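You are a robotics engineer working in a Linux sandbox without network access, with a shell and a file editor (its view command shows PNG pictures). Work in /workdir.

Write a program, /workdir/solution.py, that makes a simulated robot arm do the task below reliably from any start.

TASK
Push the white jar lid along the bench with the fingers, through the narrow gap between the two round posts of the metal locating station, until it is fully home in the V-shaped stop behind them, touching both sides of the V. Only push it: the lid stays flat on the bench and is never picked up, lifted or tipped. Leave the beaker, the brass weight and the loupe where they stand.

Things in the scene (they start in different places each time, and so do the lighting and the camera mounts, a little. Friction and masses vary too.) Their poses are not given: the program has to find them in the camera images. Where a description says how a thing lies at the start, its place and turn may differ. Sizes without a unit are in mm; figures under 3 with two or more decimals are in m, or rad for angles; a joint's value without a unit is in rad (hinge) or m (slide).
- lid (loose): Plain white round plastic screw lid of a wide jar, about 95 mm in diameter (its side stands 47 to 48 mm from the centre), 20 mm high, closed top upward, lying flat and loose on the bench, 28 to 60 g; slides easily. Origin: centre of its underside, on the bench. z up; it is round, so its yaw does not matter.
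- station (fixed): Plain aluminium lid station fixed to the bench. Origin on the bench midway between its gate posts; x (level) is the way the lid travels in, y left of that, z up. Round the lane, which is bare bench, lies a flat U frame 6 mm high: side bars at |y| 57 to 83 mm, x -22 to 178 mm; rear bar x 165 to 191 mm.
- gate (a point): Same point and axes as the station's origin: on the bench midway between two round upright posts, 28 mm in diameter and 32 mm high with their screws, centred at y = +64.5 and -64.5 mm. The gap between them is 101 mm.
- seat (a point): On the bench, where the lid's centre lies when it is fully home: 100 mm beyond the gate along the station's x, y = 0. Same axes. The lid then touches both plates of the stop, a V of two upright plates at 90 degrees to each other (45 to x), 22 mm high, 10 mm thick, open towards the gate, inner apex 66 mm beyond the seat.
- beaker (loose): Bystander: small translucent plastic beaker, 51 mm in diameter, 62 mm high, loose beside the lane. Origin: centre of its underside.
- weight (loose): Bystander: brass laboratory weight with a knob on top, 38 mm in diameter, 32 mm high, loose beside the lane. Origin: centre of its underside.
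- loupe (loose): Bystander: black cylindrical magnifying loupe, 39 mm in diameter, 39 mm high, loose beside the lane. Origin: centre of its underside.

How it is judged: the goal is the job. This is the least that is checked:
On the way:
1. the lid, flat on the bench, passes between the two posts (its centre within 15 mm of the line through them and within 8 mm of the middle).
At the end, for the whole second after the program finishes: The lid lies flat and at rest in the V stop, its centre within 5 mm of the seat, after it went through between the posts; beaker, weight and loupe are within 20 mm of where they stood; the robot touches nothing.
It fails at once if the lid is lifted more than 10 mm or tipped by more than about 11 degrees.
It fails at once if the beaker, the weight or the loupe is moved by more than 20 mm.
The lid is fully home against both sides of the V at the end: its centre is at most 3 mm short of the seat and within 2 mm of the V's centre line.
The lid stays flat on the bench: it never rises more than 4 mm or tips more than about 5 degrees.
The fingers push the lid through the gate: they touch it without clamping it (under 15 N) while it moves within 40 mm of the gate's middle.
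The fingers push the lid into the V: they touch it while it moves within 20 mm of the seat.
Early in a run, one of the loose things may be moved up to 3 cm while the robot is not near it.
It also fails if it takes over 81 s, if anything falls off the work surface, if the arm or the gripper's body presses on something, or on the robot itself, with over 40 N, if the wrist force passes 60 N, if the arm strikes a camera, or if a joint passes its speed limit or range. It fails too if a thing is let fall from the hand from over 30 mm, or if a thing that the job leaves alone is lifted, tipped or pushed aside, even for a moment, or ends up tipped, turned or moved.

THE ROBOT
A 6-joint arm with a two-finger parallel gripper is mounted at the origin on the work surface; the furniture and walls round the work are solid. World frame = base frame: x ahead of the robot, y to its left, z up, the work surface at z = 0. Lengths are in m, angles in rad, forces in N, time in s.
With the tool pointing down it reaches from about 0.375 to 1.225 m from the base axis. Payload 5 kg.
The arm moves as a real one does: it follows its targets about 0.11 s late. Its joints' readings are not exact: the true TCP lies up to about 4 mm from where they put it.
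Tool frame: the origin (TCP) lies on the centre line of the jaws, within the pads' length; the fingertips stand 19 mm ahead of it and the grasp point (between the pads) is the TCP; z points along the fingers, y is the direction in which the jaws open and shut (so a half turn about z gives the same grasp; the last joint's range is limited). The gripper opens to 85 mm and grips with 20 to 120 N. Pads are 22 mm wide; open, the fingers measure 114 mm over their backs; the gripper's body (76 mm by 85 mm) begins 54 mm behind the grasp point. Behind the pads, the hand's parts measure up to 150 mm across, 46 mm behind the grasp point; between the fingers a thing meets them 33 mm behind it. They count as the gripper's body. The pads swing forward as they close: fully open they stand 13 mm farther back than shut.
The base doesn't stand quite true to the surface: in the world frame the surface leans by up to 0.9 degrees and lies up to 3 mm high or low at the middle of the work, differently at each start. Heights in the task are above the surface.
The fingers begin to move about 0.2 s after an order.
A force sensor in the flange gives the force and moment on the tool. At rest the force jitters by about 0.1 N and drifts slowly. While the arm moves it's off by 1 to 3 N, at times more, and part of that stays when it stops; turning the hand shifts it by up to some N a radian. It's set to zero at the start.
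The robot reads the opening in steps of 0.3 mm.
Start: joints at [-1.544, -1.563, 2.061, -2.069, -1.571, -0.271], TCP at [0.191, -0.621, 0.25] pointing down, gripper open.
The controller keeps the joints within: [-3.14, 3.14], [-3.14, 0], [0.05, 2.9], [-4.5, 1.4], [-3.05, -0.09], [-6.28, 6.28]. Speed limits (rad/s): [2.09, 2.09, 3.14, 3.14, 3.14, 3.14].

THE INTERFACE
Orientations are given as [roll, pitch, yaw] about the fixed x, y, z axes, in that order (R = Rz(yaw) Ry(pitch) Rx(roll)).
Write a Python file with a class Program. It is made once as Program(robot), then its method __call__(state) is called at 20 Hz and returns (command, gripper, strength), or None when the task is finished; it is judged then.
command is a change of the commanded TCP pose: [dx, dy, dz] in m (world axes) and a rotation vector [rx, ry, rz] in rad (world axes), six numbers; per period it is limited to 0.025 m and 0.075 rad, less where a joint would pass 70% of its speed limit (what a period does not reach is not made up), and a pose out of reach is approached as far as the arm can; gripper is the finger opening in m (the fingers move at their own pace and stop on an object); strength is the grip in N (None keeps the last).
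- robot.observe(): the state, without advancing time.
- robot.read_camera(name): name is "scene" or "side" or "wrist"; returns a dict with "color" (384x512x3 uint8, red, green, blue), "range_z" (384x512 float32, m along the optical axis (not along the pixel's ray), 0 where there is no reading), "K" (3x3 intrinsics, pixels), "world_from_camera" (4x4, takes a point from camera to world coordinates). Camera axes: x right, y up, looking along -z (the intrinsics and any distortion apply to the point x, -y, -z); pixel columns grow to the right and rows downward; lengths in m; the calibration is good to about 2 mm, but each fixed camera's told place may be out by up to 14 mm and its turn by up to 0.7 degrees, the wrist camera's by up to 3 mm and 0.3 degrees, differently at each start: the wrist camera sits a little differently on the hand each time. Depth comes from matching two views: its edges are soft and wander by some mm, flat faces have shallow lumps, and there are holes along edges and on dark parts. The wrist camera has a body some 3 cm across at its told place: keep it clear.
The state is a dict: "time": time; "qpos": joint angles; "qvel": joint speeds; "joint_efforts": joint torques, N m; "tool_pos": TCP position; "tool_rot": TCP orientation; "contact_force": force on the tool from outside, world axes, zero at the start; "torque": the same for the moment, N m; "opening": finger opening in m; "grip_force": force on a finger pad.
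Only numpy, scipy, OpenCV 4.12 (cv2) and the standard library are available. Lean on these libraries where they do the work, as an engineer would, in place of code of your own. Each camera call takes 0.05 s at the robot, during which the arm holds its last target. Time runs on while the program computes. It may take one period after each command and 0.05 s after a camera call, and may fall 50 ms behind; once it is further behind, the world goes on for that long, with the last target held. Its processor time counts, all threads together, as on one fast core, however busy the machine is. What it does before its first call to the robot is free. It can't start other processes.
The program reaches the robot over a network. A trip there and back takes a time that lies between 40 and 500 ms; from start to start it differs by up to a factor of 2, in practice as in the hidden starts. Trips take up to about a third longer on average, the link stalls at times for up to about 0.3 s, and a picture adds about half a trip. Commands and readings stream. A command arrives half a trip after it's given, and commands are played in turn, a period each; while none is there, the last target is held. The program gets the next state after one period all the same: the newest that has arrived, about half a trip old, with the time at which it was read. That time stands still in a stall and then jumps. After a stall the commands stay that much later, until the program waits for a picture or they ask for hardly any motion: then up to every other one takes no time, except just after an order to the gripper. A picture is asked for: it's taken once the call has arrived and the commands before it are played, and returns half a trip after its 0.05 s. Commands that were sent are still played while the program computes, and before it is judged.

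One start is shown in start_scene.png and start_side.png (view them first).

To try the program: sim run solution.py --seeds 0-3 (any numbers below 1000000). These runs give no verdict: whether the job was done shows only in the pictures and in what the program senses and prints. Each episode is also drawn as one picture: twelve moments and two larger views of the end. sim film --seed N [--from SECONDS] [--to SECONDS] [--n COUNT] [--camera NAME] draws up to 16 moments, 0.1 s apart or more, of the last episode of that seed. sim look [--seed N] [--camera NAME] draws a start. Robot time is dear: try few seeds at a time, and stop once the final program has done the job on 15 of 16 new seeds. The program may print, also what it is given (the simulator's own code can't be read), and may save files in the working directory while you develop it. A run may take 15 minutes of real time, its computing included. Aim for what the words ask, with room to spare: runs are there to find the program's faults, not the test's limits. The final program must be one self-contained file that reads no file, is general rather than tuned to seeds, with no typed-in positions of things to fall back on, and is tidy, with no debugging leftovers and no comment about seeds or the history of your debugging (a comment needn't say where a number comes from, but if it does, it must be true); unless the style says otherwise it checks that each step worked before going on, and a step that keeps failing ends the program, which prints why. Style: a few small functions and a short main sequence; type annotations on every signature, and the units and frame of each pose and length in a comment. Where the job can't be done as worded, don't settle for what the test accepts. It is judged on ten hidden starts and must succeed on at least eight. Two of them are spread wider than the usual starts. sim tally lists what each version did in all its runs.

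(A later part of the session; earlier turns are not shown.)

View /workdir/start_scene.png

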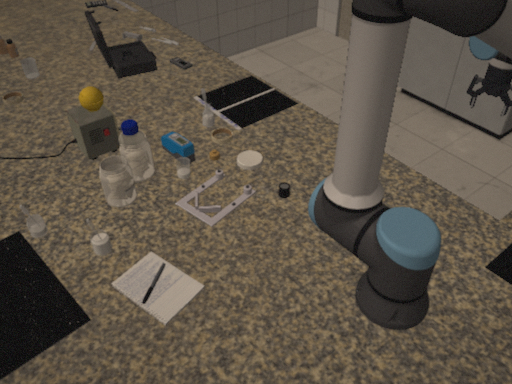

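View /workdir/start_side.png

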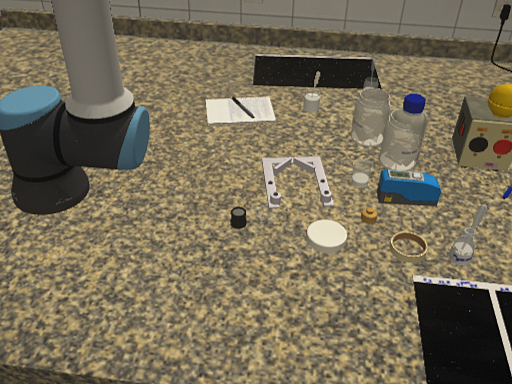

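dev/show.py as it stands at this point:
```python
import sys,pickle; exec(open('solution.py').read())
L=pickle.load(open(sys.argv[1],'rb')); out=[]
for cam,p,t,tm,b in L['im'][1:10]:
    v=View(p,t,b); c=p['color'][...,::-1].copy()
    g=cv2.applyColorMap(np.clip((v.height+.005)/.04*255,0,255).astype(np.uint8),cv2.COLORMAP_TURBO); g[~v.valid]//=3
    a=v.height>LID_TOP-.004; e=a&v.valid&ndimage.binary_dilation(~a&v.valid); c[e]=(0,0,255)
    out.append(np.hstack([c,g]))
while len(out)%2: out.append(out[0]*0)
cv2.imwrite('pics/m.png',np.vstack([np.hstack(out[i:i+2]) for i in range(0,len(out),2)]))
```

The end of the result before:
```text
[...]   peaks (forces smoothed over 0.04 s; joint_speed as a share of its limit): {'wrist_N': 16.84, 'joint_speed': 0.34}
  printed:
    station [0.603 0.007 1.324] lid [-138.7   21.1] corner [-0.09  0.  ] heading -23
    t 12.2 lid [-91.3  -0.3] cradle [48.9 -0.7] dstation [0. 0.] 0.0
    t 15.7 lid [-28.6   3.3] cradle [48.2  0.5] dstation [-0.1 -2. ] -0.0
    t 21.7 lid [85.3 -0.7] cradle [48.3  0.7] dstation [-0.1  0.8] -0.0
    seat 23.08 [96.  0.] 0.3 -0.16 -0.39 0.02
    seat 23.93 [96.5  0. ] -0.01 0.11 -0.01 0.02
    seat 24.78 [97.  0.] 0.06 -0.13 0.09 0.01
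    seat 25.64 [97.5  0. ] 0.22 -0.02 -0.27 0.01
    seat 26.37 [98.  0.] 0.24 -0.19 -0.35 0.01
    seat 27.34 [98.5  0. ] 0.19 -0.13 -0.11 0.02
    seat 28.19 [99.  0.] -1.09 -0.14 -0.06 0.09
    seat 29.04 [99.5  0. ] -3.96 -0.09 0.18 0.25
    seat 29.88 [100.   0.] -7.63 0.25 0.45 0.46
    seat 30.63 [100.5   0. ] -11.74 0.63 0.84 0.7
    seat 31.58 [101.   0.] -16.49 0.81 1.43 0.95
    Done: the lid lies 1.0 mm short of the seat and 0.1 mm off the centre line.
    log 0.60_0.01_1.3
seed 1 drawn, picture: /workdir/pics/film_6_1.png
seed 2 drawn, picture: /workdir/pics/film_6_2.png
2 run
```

```bash
cd /workdir; cat > dev/ov.py <<'E'
import sys,pickle; exec(open('solution.py').read())
np.set_printoptions(precision=2,suppress=True,linewidth=160)
def proj(p,b,xy,h):
    P=np.c_[xy,xy@b[:2]+b[2]+h]; T=p['world_from_camera']; q=(P-T[:3,3])@T[:3,:3]; K=p['K']
    return np.c_[K[0,2]+K[0,0]*q[:,0]/-q[:,2],K[1,2]+K[1,1]*q[:,1]/q[:,2]]
def samp(g,uv): return ndimage.map_coordinates(g,uv[:,::-1].T,order=1,cval=np.nan)
def circ(p,b,c,r,h,sign,w=.003):
    g=cv2.GaussianBlur(p['color'][...,2].astype('f4'),(0,0),.8); pts=[]
    for a in np.linspace(0,2*np.pi,120,endpoint=False):
        rr=np.arange(r-w,r+w,.0001); xy=c+rr[:,None]*[np.cos(a),np.sin(a)]; v=samp(g,proj(p,b,xy,h))
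        if np.isnan(v).any(): continue
        pts.append(xy[np.argmax(sign*np.gradient(v))])
    if len(pts)<50: return np.full(3,np.nan)
    pts=np.array(pts); return optimize.least_squares(lambda k:np.linalg.norm(pts-k[:2],axis=1)-k[2],np.r_[c,r],loss='cauchy',f_scale=.0003).x
out=[]
for f in sys.argv[1:]:
  L=pickle.load(open(f,'rb')); S=L['station']; print(f)
  for n,(cam,p,t,tm,b) in enumerate(L['im']):
    if n==0: continue
    v=View(p,t,b); b=v.bench; lid=None; msg=''
    try:
        lid=measure_lid(v,spot_lid(v)); k=circ(p,b,lid,.047,.0195,-1); msg+=f' lid depth {to_frame(S,lid)*1e3} colour {to_frame(S,k[:2])*1e3} r {k[2]*1e3:.1f}'
    except StepFailed: pass
    try:
        s=measure_station(v,S,np.array([1,1,3.]),lid); msg+=f' | stn {to_frame(S,s[:2])*1e3} {np.degrees(s[2]-S[2]):.2f}'
        for x,y,h,r in((0,.0645,.032,.0055),(0,-.0645,.032,.0055),(.075,.07,.010,.005),(.075,-.07,.010,.005)):
            k=circ(p,b,to_world(s,np.array([x,y])),r,h,1,.004)
            if np.isfinite(k[0]): msg+=f' {to_frame(s,k[:2])*1e3}'
    except StepFailed: s=S
    print(n,msg)
    if n>=5:
        c=cv2.resize(p['color'][...,::-1],None,fx=1.3,fy=1.3); G=np.dstack(np.mgrid[-.03:.2:.0003,-.09:.09:.0003]).reshape(-1,2)
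        sets=[(to_world(s,G[abs(o(G))<.00012][::3]),h) for o,h in PARTS]
        if lid is not None: a=np.linspace(0,6.28,150); sets.append((lid+.0475*np.c_[np.cos(a),np.sin(a)],.0195))
        for xy,h in sets:
            for u in (proj(p,b,xy,h)+.5)*1.3-.5: cv2.circle(c,tuple(np.rint(u).astype(int)),0,(0,0,255))
        out.append(c)
cv2.imwrite('pics/m.png',np.vstack([np.hstack(out[i:i+3]) for i in range(0,len(out)-2,3)]))
E
python3 dev/ov.py data/r_0.49_0.03_1.8.pkl data/r_0.60_0.01_1.3.pkl
```

View /workdir/pics/m.png

```text
data/r_0.49_0.03_1.8.pkl
1  lid depth [-152.96   -7.45] colour [-152.93   -7.27] r 46.3 | stn [0.47 0.61] -0.00 [ 0.71 63.7 ] [  0.66 -64.48] [75.42 69.59] [ 75.44 -69.55]
2  lid depth [-152.83   -8.8 ] colour [-153.37   -8.76] r 46.4
3  lid depth [-154.46  -10.02] colour [-154.57  -10.01] r 46.3
4  lid depth [-89.52   3.72] colour [-89.57   3.8 ] r 46.1
5  lid depth [-28.33   0.61] colour [-28.27   0.68] r 46.1 | stn [-0.05 -1.45] 0.00 [-0.31 63.32] [ -0.29 -63.37]
6  lid depth [84.91 -1.39] colour [84.91 -1.36] r 46.2 | stn [-0.06 -0.62] 0.00 [75.15 69.27] [ 75.2  -69.26]
7  lid depth [99.16 -0.69] colour [99.03 -0.65] r 46.3 | stn [0. 0.] 0.00 [-1.44 64.63] [ -1.69 -65.9 ] [75.5  69.52] [ 75.47 -69.48]
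data/r_0.60_0.01_1.3.pkl
1  lid depth [-138.45   24.36] colour [-137.53   23.26] r 46.0 | stn [0.37 0.65] 0.00 [ 0.81 64.2 ] [  0.69 -64.03] [75.73 69.6 ] [ 75.52 -69.45]
2  lid depth [-138.32   21.64] colour [-138.03   21.98] r 46.3 | stn [ 2.07 -1.33] -0.02
3  lid depth [-139.26   21.71] colour [-138.81   21.91] r 46.2
4  lid depth [-90.85   0.29] colour [-90.55   0.37] r 46.1
5  lid depth [-28.37   1.89] colour [-28.     1.97] r 46.1 | stn [ 0.27 -1.5 ] 0.00 [-0.29 63.71]
6  lid depth [85.42 -1.26] colour [85.69 -1.2 ] r 46.0 | stn [ 0.16 -0.54] 0.00 [75.35 69.26] [ 75.2  -69.18]
7  lid depth [98.98 -0.13] colour [99.19  0.06] r 46.2 | stn [-0.01  0.01] -0.00 [ 0.82 63.69] [ -0.94 -62.75] [75.78 69.57] [ 75.62 -69.27]
```

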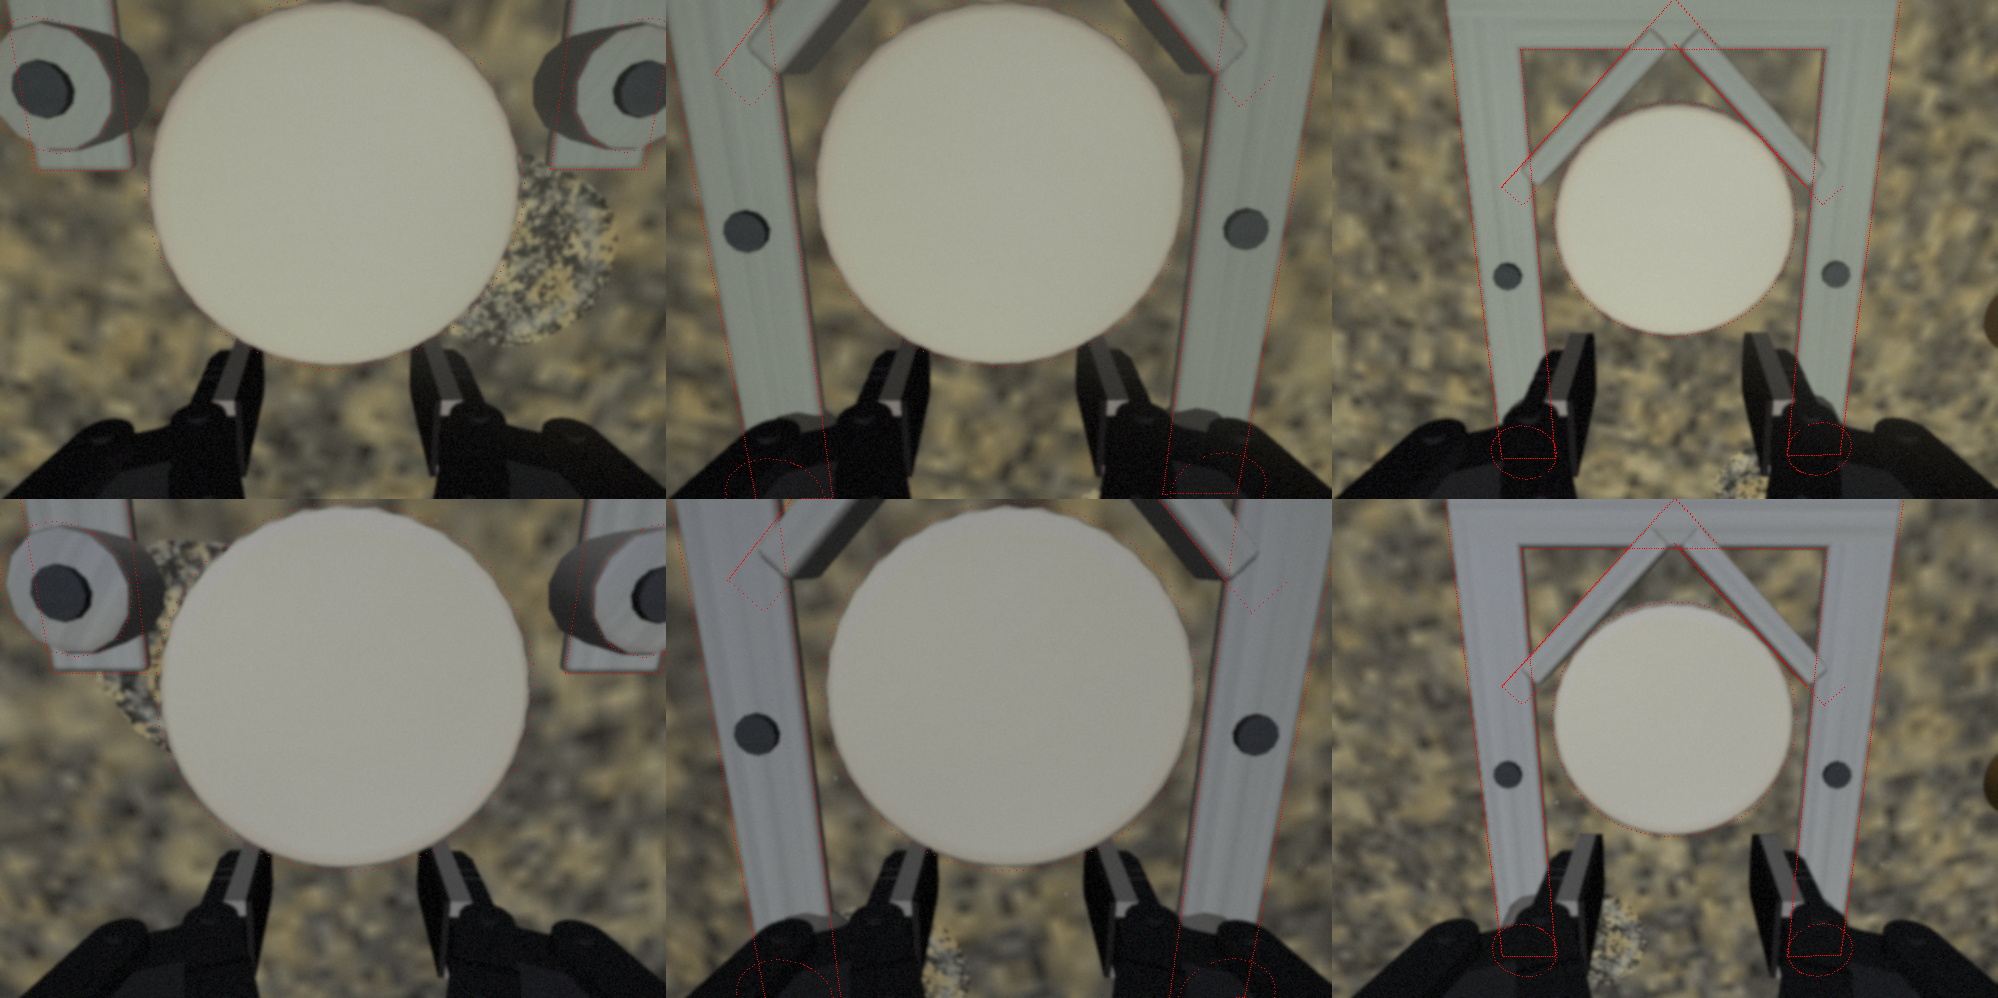

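```bash
cd /workdir; cat > solution.py <<'E'
"""Push the jar lid through the station's gate and home into its V stop.

The half-open fingers stand behind the lid and cradle it on two points, so it follows the hand.
A fixed camera finds the station roughly, the wrist camera measures the lid against the station
between pushes, and the force sensor tells when the lid bears on both plates of the V.

Units are m, rad, N and s. The world frame is the robot's base frame. The station frame has its
origin in the middle of the gate, x along the lane and y to the left. Heights are above the bench.
The hand always points down; "ahead" is along the tool's x axis, the side the camera is on.
"""
from dataclasses import dataclass
from typing import Any, Generator, Optional

import cv2
import numpy as np
from scipy import ndimage, optimize

Array = np.ndarray
Command = tuple[Array, float, float]
Steps = Generator[Command, None, Any]

# The parts (m; places in the station frame, tops above the bench).
LID_RADIUS, LID_TOP = 0.0475, 0.020
POST_Y, POST_RADIUS, POST_TOP = 0.0645, 0.014, 0.028  # the top of the post below its screw
APEX_X, PLATE_LENGTH, PLATE_THICKNESS, PLATE_TOP = 0.166, 0.071, 0.010, 0.022
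BAR_INNER_Y, BAR_OUTER_Y, BAR_TOP = 0.057, 0.083, 0.006
FRAME_FRONT_X, REAR_BAR_X, FRAME_BACK_X = -0.022, 0.165, 0.191
SEAT_X = 0.100

# Stops of the lid's centre along the lane (m, station x).
GATE_CHECK_X, GATE_PASSED_X, SEAT_CHECK_X, CREEP_FROM_X = -0.028, 0.004, 0.085, 0.096

# The hand.
OPENING, GRIP = 0.045, 40.0  # m, N
CRADLE = np.array([0.050, 0.0])  # m ahead and left of the TCP: nominal centre of the cradled lid
STAND_OFF = 0.012  # m, gap to the lid when the fingers come down or go up
PUSH_HEIGHT, HOVER_HEIGHT, TRAVEL_HEIGHT = 0.024, 0.090, 0.220  # m, TCP above the bench
BUMP_FORCE, SEAT_FORCE = 10.0, 7.0  # N: stops a push; shows that the lid is home

PERIOD, LAST_RETRY_TIME = 0.05, 52.0  # s
CELL = 0.004  # m, cell size of the top views
MAP_CORNER, MAP_SHAPE = np.array([0.0, -0.9]), (300, 450)  # world xy (m) of cell (0, 0); cells in x, y


class StepFailed(Exception):
    """A step did not have the effect it should have had."""


# ---------------------------------------------------------------- geometry

def rotate(xy: Array, angle: float) -> Array:
    """Turn planar points (..., 2) anticlockwise about the origin."""
    c, s = np.cos(angle), np.sin(angle)
    return np.asarray(xy) @ np.array([[c, s], [-s, c]])


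def to_world(frame: Array, xy: Array) -> Array:
    """World xy (m) of points given in the planar frame [world x, world y, yaw]."""
    return frame[:2] + rotate(xy, frame[2])


def to_frame(frame: Array, xy: Array) -> Array:
    """World xy points (m) expressed in the planar frame [world x, world y, yaw]."""
    return rotate(xy - frame[:2], -frame[2])


def cell_grid(along_x: slice, along_y: slice) -> Array:
    """Planar points (nx, ny, 2) in m, for ranges given in cells."""
    return np.dstack(np.mgrid[along_x, along_y]) * CELL


def outside_posts(xy: Array) -> Array:
    """Signed distance (m) of station-frame points from the posts."""
    return np.hypot(xy[..., 0], abs(xy[..., 1]) - POST_Y) - POST_RADIUS


def outside_plates(xy: Array) -> Array:
    """Signed distance (m) of station-frame points from the plates of the V."""
    x, y = xy[..., 0] - APEX_X, abs(xy[..., 1])
    across, along = (x + y) / np.sqrt(2), (y - x) / np.sqrt(2)
    return np.max([-across, across - PLATE_THICKNESS, -along, along - PLATE_LENGTH], axis=0)


def outside_bars(xy: Array) -> Array:
    """Signed distance (m) of station-frame points from the flat U frame."""
    x, y = xy[..., 0], abs(xy[..., 1])
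    lane = np.minimum(BAR_INNER_Y - y, REAR_BAR_X - x)
    return np.max([lane, y - BAR_OUTER_Y, FRAME_FRONT_X - x, x - FRAME_BACK_X], axis=0)


PARTS = ((outside_bars, BAR_TOP), (outside_plates, PLATE_TOP), (outside_posts, POST_TOP))
MODEL_XY = cell_grid(slice(-8, 51), slice(-25, 26))  # m, station frame
MODEL_HEIGHT = np.float32(np.max([(outside(MODEL_XY) < 0) * top for outside, top in PARTS], axis=0))  # m


@dataclass
class Scene:
    """What is known of the work (m, rad)."""
    bench: Array  # plane [a, b, c]: world z = a x + b y + c
    station: Array  # frame [world x, world y, yaw]
    lid: Array  # centre, world xy
    cradle: Array  # centre of the cradled lid, ahead and left of the TCP

    def pose(self, xy: Array, heading: float, height: float) -> Array:
        """World [x, y, yaw, z] for a station-frame place and heading at a height above the bench."""
        world = to_world(self.station, xy)
        return np.r_[world, self.station[2] + heading, self.bench @ [*world, 1] + height]

    def lid_in_station(self) -> Array:
        """The lid's centre in the station frame."""
        return to_frame(self.station, self.lid)


# ---------------------------------------------------------------- seeing

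def fit_bench(points: Array, known: Optional[Array]) -> Array:
    """Plane [a, b, c], world z = a x + b y + c, of the bench among world points (n, 3) in m.

    A close view shows little bench, so it needs the `known` plane to start from.
    """
    points = points[abs(points[:, 2]) < 0.04][::7]
    if len(points) < 500:
        raise StepFailed("the bench is not in view")
    basis = np.c_[points[:, :2], np.ones(len(points))]
    plane, bands = known, (0.003, 0.002, 0.0015)
    if known is None:
        plane, bands = np.array([0.0, 0.0, np.median(points[:, 2])]), (0.012, 0.006, 0.003, 0.003, 0.002)
    for band in bands:
        near = abs(basis @ plane - points[:, 2]) < band
        plane = np.linalg.lstsq(basis[near], points[near, 2], rcond=None)[0]
    return plane


class View:
    """One picture as world xy and height (m) per pixel, and as top views of height and brightness."""

    def __init__(self, picture: dict[str, Array], hand: Array, bench: Optional[Array]) -> None:
        """`hand` is the TCP's world [x, y, yaw, z] at the time; `bench` is the bench's plane, if known."""
        depth, k, pose = cv2.medianBlur(picture["range_z"], 5), picture["K"], picture["world_from_camera"]
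        row, col = np.indices(depth.shape)
        rays = np.dstack([(col - k[0, 2]) / k[0, 0], (k[1, 2] - row) / k[1, 1], -np.ones(depth.shape)])
        points = (rays * depth[..., None]) @ pose[:3, :3].T + pose[:3, 3]
        self.xy = points[..., :2]
        cells = np.rint((self.xy - MAP_CORNER) / CELL).astype(int)

        # Holes, the fingers, and the smeared depth round both are left out.
        ahead, aside = np.moveaxis(abs(to_frame(hand, self.xy)), -1, 0)
        fingers = (ahead < 0.018) & (aside > 0.015) & (aside < 0.08) & (points[..., 2] > hand[3] - 0.016)
        on_map = ((cells >= 0) & (cells < MAP_SHAPE)).all(-1)
        self.valid = on_map & ~ndimage.maximum_filter(fingers | (depth == 0), 11)
        self.bench = fit_bench(points[self.valid], bench)
        self.height = points[..., 2] - self.xy @ self.bench[:2] - self.bench[2]

        # Metal stands out from the yellowish bench best in the blue channel.
        layers = np.full((2, *MAP_SHAPE), np.nan, np.float32)
        i, j = cells[self.valid].T
        layers[:, i, j] = self.height[self.valid], picture["color"][..., 2][self.valid]
        gap, (i, j) = ndimage.distance_transform_edt(np.isnan(layers[0]), return_indices=True)
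        self.top_height = np.where(gap < 2, layers[0, i, j], 0)
        self.top_brightness = np.where(gap < 2, layers[1, i, j], np.nanmedian(layers[1]))

    def outline(self, top: float) -> Array:
        """World xy (n, 2) of the edge of everything that stands about `top` (m) high or higher."""
        above = self.height > top - 0.003
        beside_lower = ndimage.binary_dilation(~above & self.valid)
        return self.xy[above & self.valid & beside_lower]


def spot_lid(view: View) -> Array:
    """Rough world xy (m) of the lid: a disc of its size and height with free bench round it."""
    radius = np.hypot(*np.mgrid[-17:18, -17:18]) * CELL
    disc, ring = radius < LID_RADIUS - CELL, abs(radius - LID_RADIUS - 3 * CELL) < 2 * CELL
    level = np.float32(abs(view.top_height - LID_TOP) < 0.005)
    raised = np.float32(view.top_height > LID_TOP / 2)
    score = cv2.filter2D(level, -1, disc / disc.sum()) - cv2.filter2D(raised, -1, ring / ring.sum())
    if score.max() < 0.45:
        raise StepFailed("no lid in view")
    return MAP_CORNER + CELL * np.array(np.unravel_index(score.argmax(), score.shape))


def spot_station(view: View, near: Array, yaws: Array) -> Array:
    """Rough station frame [world x, y, yaw]: the best match with its gate within 0.25 m of world `near`."""
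    window = cell_grid(slice(-70, 113), slice(-87, 88))
    pairs = ((np.clip(view.top_height, 0, POST_TOP), MODEL_HEIGHT),
             (view.top_brightness, np.float32(MODEL_HEIGHT > 0)))
    best_score, best = 0.35, None
    for yaw in yaws:
        i, j = np.float32((near + rotate(window, yaw) - MAP_CORNER) / CELL).transpose(2, 0, 1)
        score = np.mean([cv2.matchTemplate(cv2.remap(layer, j, i, cv2.INTER_LINEAR), model, cv2.TM_CCOEFF_NORMED)
                         for layer, model in pairs], axis=0)
        if score.max() > best_score:
            gate = window[np.unravel_index(score.argmax(), score.shape)] - MODEL_XY[0, 0]
            best_score, best = score.max(), np.r_[near + rotate(gate, yaw), yaw]
    if best is None:
        raise StepFailed("no station in view")
    return best


def measure_lid(view: View) -> Array:
    """World xy (m) of the lid's centre, from a circle fitted to its rim."""
    def misfit(circle: Array, xy: Array) -> Array:
        return np.linalg.norm(xy - circle[:2], axis=1) - circle[2]

    rim, circle = view.outline(LID_TOP - 0.001), np.r_[spot_lid(view), LID_RADIUS]
    for band in (0.010, 0.003):
        near = rim[abs(misfit(circle, rim)) < band]
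        if len(near) < 80:
            raise StepFailed("too little of the lid's rim is in view")
        circle = optimize.least_squares(misfit, circle, args=(near,), loss="cauchy", f_scale=0.0007).x
    if abs(circle[2] - LID_RADIUS) > 0.003:
        raise StepFailed("what was taken for the lid has the wrong size")
    return circle[:2]


def measure_station(view: View, guess: Array, lid: Array, yaw_firmness: float) -> Array:
    """Station frame [world x, y, yaw] that fits the parts' outlines, starting from `guess`.

    The lid at world xy `lid` is left out; `yaw_firmness` (m/rad) weights keeping the guess's yaw.
    """
    edges = []
    for outside, top in PARTS:
        xy = view.outline(top)
        xy = xy[np.linalg.norm(xy - lid, axis=1) > LID_RADIUS + 0.003]
        edges.append((outside, xy[abs(outside(to_frame(guess, xy))) < 0.008]))
    if sum(len(xy) for _, xy in edges) < 100:
        raise StepFailed("too little of the station is in view")

    def misfit(frame: Array) -> Array:
        prior = (frame - guess) * [1.0, 1.0, yaw_firmness]
        return np.concatenate([outside(to_frame(frame, xy)) for outside, xy in edges] + [prior])

    fit = optimize.least_squares(misfit, guess, loss="soft_l1", f_scale=0.0007, x_scale="jac")
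    if np.median(abs(fit.fun)) > 0.0015:
        raise StepFailed("the station's outline does not fit the picture")
    return fit.x


# ---------------------------------------------------------------- planning

def find_obstacles(view: View, scene: Scene) -> Array:
    """Points (n, 3) on the station and whatever else stands round the lid: station x, y, height (m)."""
    raised = view.valid & (view.height > 0.010)
    raised &= np.linalg.norm(view.xy - scene.lid, axis=-1) > LID_RADIUS + 0.012
    seen = np.c_[to_frame(scene.station, view.xy[raised]), view.height[raised]][::5]
    return np.r_[seen, np.dstack([MODEL_XY, MODEL_HEIGHT])[MODEL_HEIGHT > 0]]


def clearance(obstacles: Array, lid: Array, corner: Array, heading: float) -> float:
    """Least gap (m) that lid and hand keep while pushing from `lid` to `corner` and turning there.

    Places and the hand's `heading` are in the station frame.
    """
    stops = [np.r_[xy, heading] for xy in np.linspace(lid - rotate([STAND_OFF, 0], heading), corner, 8)]
    stops += [np.r_[corner, angle] for angle in np.linspace(heading, 0, 5)]
    half_length, half_width = 0.020, np.interp(obstacles[:, 2], [0.025, 0.070], [0.040, 0.075])  # m, hand
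    gaps = []
    for stop in stops:
        local = to_frame(stop, obstacles[:, :2])
        ahead, aside = abs(local + CRADLE).T
        gaps += [np.maximum(ahead - half_length, aside - half_width).min(), np.hypot(*local.T).min() - LID_RADIUS]
    return min(gaps)


def plan_first_push(view: View, scene: Scene) -> tuple[Array, float]:
    """Station-frame place (m) on the centre line to push the lid to, and the hand's heading for it."""
    lid = scene.lid_in_station()
    if lid[0] > GATE_CHECK_X - 0.030 and abs(lid[1]) < 0.010:  # in the lane already: just close up to it
        return lid - [0.002, 0.0], 0.0
    obstacles, options = find_obstacles(view, scene), []
    for corner_x in np.linspace(-0.130, -0.040, 10):
        direction = np.arctan2(-lid[1], corner_x - lid[0])
        for skew in (0.0, -0.2, 0.2):  # rad; the cradle holds the lid when pushing a little askew
            gap = clearance(obstacles, lid, np.array([corner_x, 0.0]), direction + skew)
            merit = min(gap, 0.020) - 0.004 * abs(direction) - 0.015 * abs(skew) - 0.02 * abs(corner_x + 0.070)
            options.append((merit, gap, corner_x, direction + skew))
    _, gap, corner_x, heading = max(options)
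    if gap < 0.002:
        raise StepFailed("there is no free way from the lid to the gate")
    return np.array([corner_x, 0.0]), heading


# ---------------------------------------------------------------- moving

class Arm:
    """Streams commands. Poses are world [x, y, yaw, z] (m, rad) with the hand pointing down."""

    def __init__(self, robot: Any) -> None:
        self.robot = robot
        self.state = robot.observe()
        x, y, z = self.state["tool_pos"]
        self.target = np.array([x, y, self.state["tool_rot"][2], z])

    def command(self, pose: Array) -> Command:
        """The command that takes the TCP's target to `pose`."""
        dx, dy, turn, dz = pose - self.target
        self.target = pose
        return np.array([dx, dy, dz, 0.0, 0.0, turn]), OPENING, GRIP

    def catch_up(self, lead: float) -> Steps:
        """Hold still until the TCP is seen within `lead` (m) of its target."""
        for _ in range(int(3 / PERIOD)):
            if np.linalg.norm(self.target[[0, 1, 3]] - self.state["tool_pos"]) <= lead:
                return
            yield self.command(self.target)
        self.target[[0, 1, 3]] = self.state["tool_pos"]
        raise StepFailed("the arm does not reach its target")

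    def settled_force(self, wait: float) -> Steps:
        """Hold still for `wait` (s) of readings; gives the force on the tool (N, world xy) at the end."""
        until, readings = self.state["time"] + wait, []
        while self.state["time"] < until:
            yield self.command(self.target)
            readings.append(self.state["contact_force"][:2])
        return np.mean(readings[-3:], axis=0)

    def move(self, goal: Array, speed: float, pivot: Array = np.zeros(2),
             lead: float = np.inf, max_force: float = np.inf) -> Steps:
        """Take the point `pivot` (m ahead and left of the TCP) straight to the pose `goal`.

        `speed` (m/s) is the peak speed. The target waits when it is `lead` (m) ahead of the last
        reading, which bounds the overrun whatever the link's delay. The move fails when the force
        changes by `max_force` (N).
        """
        start = np.r_[to_world(self.target, pivot), self.target[2:]]
        way = goal - start
        duration = np.pi / 2 * max(np.linalg.norm(way[[0, 1, 3]]) / speed, abs(way[2]) / 1.1, 0.2)
        unloaded = self.state["contact_force"]
        for phase in np.linspace(0, np.pi, int(duration / PERIOD) + 2)[1:]:
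            yield from self.catch_up(lead)
            if np.linalg.norm(self.state["contact_force"] - unloaded) > max_force:
                raise StepFailed("the hand ran into something")
            pose = start + way * (1 - np.cos(phase)) / 2
            yield self.command(np.r_[to_world(pose, -pivot), pose[2:]])
        yield from self.catch_up(0.0003)

    def look(self, camera: str, bench: Optional[Array] = None) -> View:
        """Take a picture, with the arm at rest; `bench` is the bench's plane, if known."""
        return View(self.robot.read_camera(camera), self.target, bench)


def push(arm: Arm, scene: Scene, xy: Array, heading: float = 0.0, gently: bool = False) -> Steps:
    """Push the cradled lid's centre to `xy` (m) with the hand at `heading`, both in the station frame."""
    speed, lead = (0.02, 0.003) if gently else (0.05, np.inf)  # m/s, m
    yield from arm.move(scene.pose(xy, heading, PUSH_HEIGHT), speed, scene.cradle, lead, BUMP_FORCE)


def check_cradle(arm: Arm, scene: Scene) -> View:
    """See that the lid lies against the fingers, and note just where."""
    view = arm.look("wrist", scene.bench)
    scene.lid = measure_lid(view)
    cradle = to_frame(arm.target, scene.lid)
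    if np.linalg.norm(cradle - CRADLE) > 0.008:
        raise StepFailed("the lid has slipped from the fingers")
    scene.cradle = cradle
    return view


def advance(arm: Arm, scene: Scene, x: float) -> Steps:
    """Bring the lid up to station `x` (m) on the centre line and measure it against the station."""
    if scene.lid_in_station()[0] < x - 0.005:
        yield from push(arm, scene, np.array([x, 0.0]))
    view = check_cradle(arm, scene)
    scene.station = measure_station(view, scene.station, scene.lid, yaw_firmness=3.0)


# ---------------------------------------------------------------- the steps of the job

def survey(arm: Arm, camera: str) -> Steps:
    """Find lid and station with a fixed camera, then measure the station from above; gives a Scene."""
    view = arm.look(camera)
    lid = spot_lid(view)
    station = spot_station(view, lid, np.radians(np.arange(0, 360, 5)))
    bearing = np.arctan2(station[1], station[0])  # a yaw near it keeps the last joint mid-range
    station[2] = bearing + (station[2] - bearing + np.pi) % (2 * np.pi) - np.pi
    rough = Scene(view.bench, station, lid, CRADLE)
    yield from arm.move(rough.pose(np.array([0.05, 0.0]), 0.0, TRAVEL_HEIGHT), 0.35)
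    view = arm.look("wrist")
    station = spot_station(view, station[:2], station[2] + np.radians(np.arange(-10, 11, 2)))
    return Scene(view.bench, measure_station(view, station, lid, yaw_firmness=0.0), lid, CRADLE)


def get_behind_lid(arm: Arm, scene: Scene) -> Steps:
    """Stand the fingers behind the lid; gives the first push's station-frame goal (m) and heading."""
    yield from arm.move(scene.pose(scene.lid_in_station(), 0.0, TRAVEL_HEIGHT), 0.3)
    view = arm.look("wrist", scene.bench)
    scene.lid = planned_lid = measure_lid(view)
    corner, heading = plan_first_push(view, scene)
    behind = CRADLE + [STAND_OFF, 0.0]
    yield from arm.move(scene.pose(scene.lid_in_station(), heading, HOVER_HEIGHT), 0.25, behind)
    view = arm.look("wrist", scene.bench)
    scene.bench, scene.lid = view.bench, measure_lid(view)
    if np.linalg.norm(scene.lid - planned_lid) > 0.008:
        raise StepFailed("the lid has been moved")
    yield from arm.move(scene.pose(scene.lid_in_station(), heading, PUSH_HEIGHT), 0.08, behind,
                        max_force=BUMP_FORCE)
    return corner, heading


def line_up(arm: Arm, scene: Scene, corner: Array, heading: float) -> Steps:
    """Push the lid to the station-frame `corner` (m) and turn the hand round it to face the V."""
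    yield from push(arm, scene, corner, heading)
    check_cradle(arm, scene)
    yield from arm.move(scene.pose(scene.lid_in_station(), 0.0, PUSH_HEIGHT), 0.05, scene.cradle)


def pass_gate(arm: Arm, scene: Scene) -> Steps:
    """Push the lid up to the posts, aim it again there, and ease it between them."""
    if scene.lid_in_station()[0] > GATE_PASSED_X:
        return
    yield from advance(arm, scene, GATE_CHECK_X)
    x, y = scene.lid_in_station()
    centred_x = x + max(0.008, 3 * abs(y))  # no steeper than the cradle can steer
    for stop_x in (centred_x, max(centred_x, GATE_PASSED_X)):
        yield from push(arm, scene, np.array([stop_x, 0.0]), gently=True)


def seat_lid(arm: Arm, scene: Scene) -> Steps:
    """Push the lid up to the V, then creep on until it bears evenly on both plates."""
    yield from advance(arm, scene, SEAT_CHECK_X)
    yield from push(arm, scene, np.array([CREEP_FROM_X, 0.0]), gently=True)
    unloaded = yield from arm.settled_force(0.3)
    load = left = 0.0  # N on the tool: against station x, and along station y
    for _ in range(14):
        # One plate alone pushes the hand sideways; giving way slides the lid along it into the V.
        step = np.clip([(1.4 * SEAT_FORCE - load) * 1e-4, left * 1.5e-4], -0.0004, [0.0008, 0.0004])  # m
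        yield arm.command(arm.target + np.r_[rotate(step, scene.station[2]), 0.0, 0.0])
        force = yield from arm.settled_force(0.9)
        load, left = rotate(force - unloaded, -scene.station[2]) * [-1, 1]
        if load > SEAT_FORCE and abs(left) < 0.2 * load:
            return
    raise StepFailed("the lid does not settle in the V")


def withdraw(arm: Arm, scene: Scene) -> Steps:
    """Back the fingers off the lid if they are down, and raise them."""
    height = arm.target[3] - scene.bench @ [*arm.target[:2], 1]
    if height < PUSH_HEIGHT + 0.003:
        scene.lid = to_world(arm.target, scene.cradle)
        yield from arm.move(np.r_[to_world(arm.target, [-STAND_OFF, 0.0]), arm.target[2:]], 0.05)
    if height < HOVER_HEIGHT - 0.003:
        yield from arm.move(arm.target + [0.0, 0.0, 0.0, HOVER_HEIGHT - height], 0.15)


def check_home(arm: Arm, scene: Scene) -> Steps:
    """Look down on the V and see that the lid lies on the seat."""
    yield from arm.move(scene.pose(np.array([SEAT_X - 0.025, 0.0]), 0.0, HOVER_HEIGHT), 0.15)
    view = arm.look("wrist", scene.bench)
    scene.lid = measure_lid(view)
    scene.station = measure_station(view, scene.station, scene.lid, yaw_firmness=1.0)
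    short, aside = ([SEAT_X, 0.0] - scene.lid_in_station()) * 1000  # mm
    report = f"the lid lies {short:.1f} mm short of the seat and {abs(aside):.1f} mm off the centre line"
    if short > 2.5 or abs(aside) > 1.5:
        raise StepFailed(report)
    print(f"Done: {report}.")


def job(arm: Arm) -> Steps:
    """The main sequence. After a failed step the hand withdraws and takes up the lid where it lies."""
    scene = None
    for camera in ("side", "scene", "side", "scene"):
        try:
            if scene is None:
                scene = yield from survey(arm, camera)
            yield from withdraw(arm, scene)
            if arm.state["time"] > LAST_RETRY_TIME:
                print("Giving up: too little time is left for another try.")
                return
            corner, heading = yield from get_behind_lid(arm, scene)
            yield from line_up(arm, scene, corner, heading)
            yield from pass_gate(arm, scene)
            yield from seat_lid(arm, scene)
            yield from withdraw(arm, scene)
            yield from check_home(arm, scene)
            return
        except StepFailed as failure:
            print(f"Step failed: {failure}.")
    print("Giving up: every try has failed.")


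class Program:
    """Plays the job, one command each period."""

    def __init__(self, robot: Any) -> None:
        self.arm = Arm(robot)
        self.steps = job(self.arm)

    def __call__(self, state: dict[str, Any]) -> Optional[Command]:
        self.arm.state = state
        return next(self.steps, None)
E
cat > dev/tail.py <<'E'


import pickle as _pk
_LOG={'st':[],'im':[]}
def _l(self,camera,bench=None):
    p=self.robot.read_camera(camera); _LOG['im'].append((camera,p,self.target.copy(),self.state['time'],bench)); return View(p,self.target,bench)
Arm.look=_l
_adv=advance
def advance(arm,scene,x):
    s0=scene.station.copy(); yield from _adv(arm,scene,x)
    print('t',round(arm.state['time'],1),'lid',(scene.lid_in_station()*1e3).round(1),'cradle',(scene.cradle*1e3).round(1),'dstation',(to_frame(s0,scene.station[:2])*1e3).round(1))
_pf=plan_first_push
def plan_first_push(v,scene):
    c,h=_pf(v,scene); print('station',scene.station.round(3),'lid',(scene.lid_in_station()*1e3).round(1),'corner',c.round(3),'heading',round(np.degrees(h)),'gap',round(1e3*clearance(find_obstacles(v,scene),scene.lid_in_station(),c,h))); _LOG['scene']=scene; return c,h
_pg=pass_gate
def pass_gate(arm,scene):
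    n=len(_LOG['st']); yield from _pg(arm,scene); F=np.array([s['contact_force'] for s,_ in _LOG['st'][n:]]); print('gate dF',np.linalg.norm(F-F[0],axis=1).max().round(1),'pad',max(s['grip_force'] for s,_ in _LOG['st'][n:]))
_sf=Arm.settled_force; _F=[]
def _s(self,w):
    f=yield from _sf(self,w); _F.append(f); return f
Arm.settled_force=_s
_sl=seat_lid
def seat_lid(arm,scene):
    _F.clear()
    try: yield from _sl(arm,scene)
    finally: print('seat',rotate(np.array(_F)-_F[0],-scene.station[2]).round(1).tolist()[1:] if _F else '')
_P=Program
class Program(_P):
    def __call__(self,st):
        r=super().__call__(st); _LOG['st'].append((st,self.arm.target.copy()))
        if r is None:
            sc=_LOG.pop('scene',None); _LOG['station']=None if sc is None else sc.station
            n='x' if sc is None else f'{sc.station[0]:.2f}_{sc.station[1]:.2f}_{sc.station[2]:.1f}'
            print('log',n); _pk.dump(_LOG,open(f'/workdir/data/r_{n}.pkl','wb'))
        return r
E
cat solution.py dev/tail.py > dev/run.py; sim run dev/run.py --seeds 3-6
```

```text
seed 3: ran (36.23 s, 0.27 s of it while the program computed)
  peaks (forces smoothed over 0.04 s; joint_speed as a share of its limit): {'wrist_N': 9.24, 'joint_speed': 0.39}
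  printed:
    station [0.485 0.14  1.619] lid [-163.7   -8.7] corner [-0.07  0.  ] heading 5 gap 31
    t 16.8 lid [-28.7   2.3] cradle [50.8  1.4] dstation [ 0.1 -2.4]
    gate dF 2.4 pad 0.06616435741307214
    t 24.2 lid [85.2 -0.7] cradle [50.6  1.4] dstation [-0.3  0.6]
    seat [[0.2, -0.0], [-0.0, -0.0], [0.1, -0.0], [-1.5, -0.1], [-6.3, 0.1], [-8.9, 0.3]]
    Done: the lid lies 1.0 mm short of the seat and 0.0 mm off the centre line.
    log 0.49_0.14_1.6
seed 4: ran (39.01 s, 0.23 s of it while the program computed)
  peaks (forces smoothed over 0.04 s; joint_speed as a share of its limit): {'wrist_N': 7.98, 'joint_speed': 0.36}
  printed:
    station [0.564 0.073 1.322] lid [-138.3  -13.2] corner [-0.07  0.  ] heading 11 gap 31
    t 16.8 lid [-29.    1.6] cradle [51.2  0.7] dstation [ 0.2 -2. ]
    gate dF 2.3 pad 0.04010364878922701
    t 25.6 lid [85.4 -0.4] cradle [51.2  0.7] dstation [-0.4  0.4]
    seat [[0.2, 0.0], [0.3, 0.1], [0.5, 0.1], [-0.2, -0.3], [-3.5, -0.6], [-7.5, -0.8]]
    Done: the lid lies 0.7 mm short of the seat and 0.1 mm off the centre line.
    log 0.56_0.07_1.3
seed 5: ran (42.97 s, 0.4 s of it while the program computed)
  peaks (forces smoothed over 0.04 s; joint_speed as a share of its limit): {'wrist_N': 9.33, 'joint_speed': 0.43}
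  printed:
    Step failed: there is no free way from the lid to the gate.
    station [0.454 0.148 1.44 ] lid [-165.5  -14. ] corner [-0.07  0.  ] heading 8 gap 31
    t 19.4 lid [-27.9   2.9] cradle [52.5  0.7] dstation [-0.1 -2.4]
    gate dF 2.2 pad 0.03956197571824305
    t 27.9 lid [85.4 -0.9] cradle [52.3  0.6] dstation [-0.6  0.8]
    seat [[0.0, -0.2], [-0.0, -0.1], [-0.3, -0.2], [-0.3, -0.4], [0.0, -0.1], [-1.2, 0.6], [-6.2, 1.2], [-9.2, 0.4]]
    Done: the lid lies -0.7 mm short of the seat and 0.1 mm off the centre line.
    log 0.46_0.15_1.4
seed 6: ran (33.32 s, 0.17 s of it while the program computed)
  peaks (forces smoothed over 0.04 s; joint_speed as a share of its limit): {'wrist_N': 8.47, 'joint_speed': 0.39}
  printed:
    station [0.548 0.119 1.497] lid [-119.4   12. ] corner [-0.07  0.  ] heading -14 gap 31
    t 15.0 lid [-29.    3.3] cradle [50.2 -0.9] dstation [ 0.1 -2.4]
    gate dF 1.0 pad 0.030525516194757074
    t 22.3 lid [84.9 -0.5] cradle [50.  -0.8] dstation [-0.1  0.5]
    seat [[0.1, 0.1], [0.4, -0.1], [-0.2, -0.2], [-3.2, -0.1], [-8.0, -0.1]]
    Done: the lid lies 1.3 mm short of the seat and 0.3 mm off the centre line.
    log 0.55_0.12_1.5
seed 3 drawn, picture: /workdir/pics/film_10_3.png
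seed 4 drawn, picture: /workdir/pics/film_10_4.png
seed 5 drawn, picture: /workdir/pics/film_10_5.png
seed 6 drawn, picture: /workdir/pics/film_10_6.png
4 run
```

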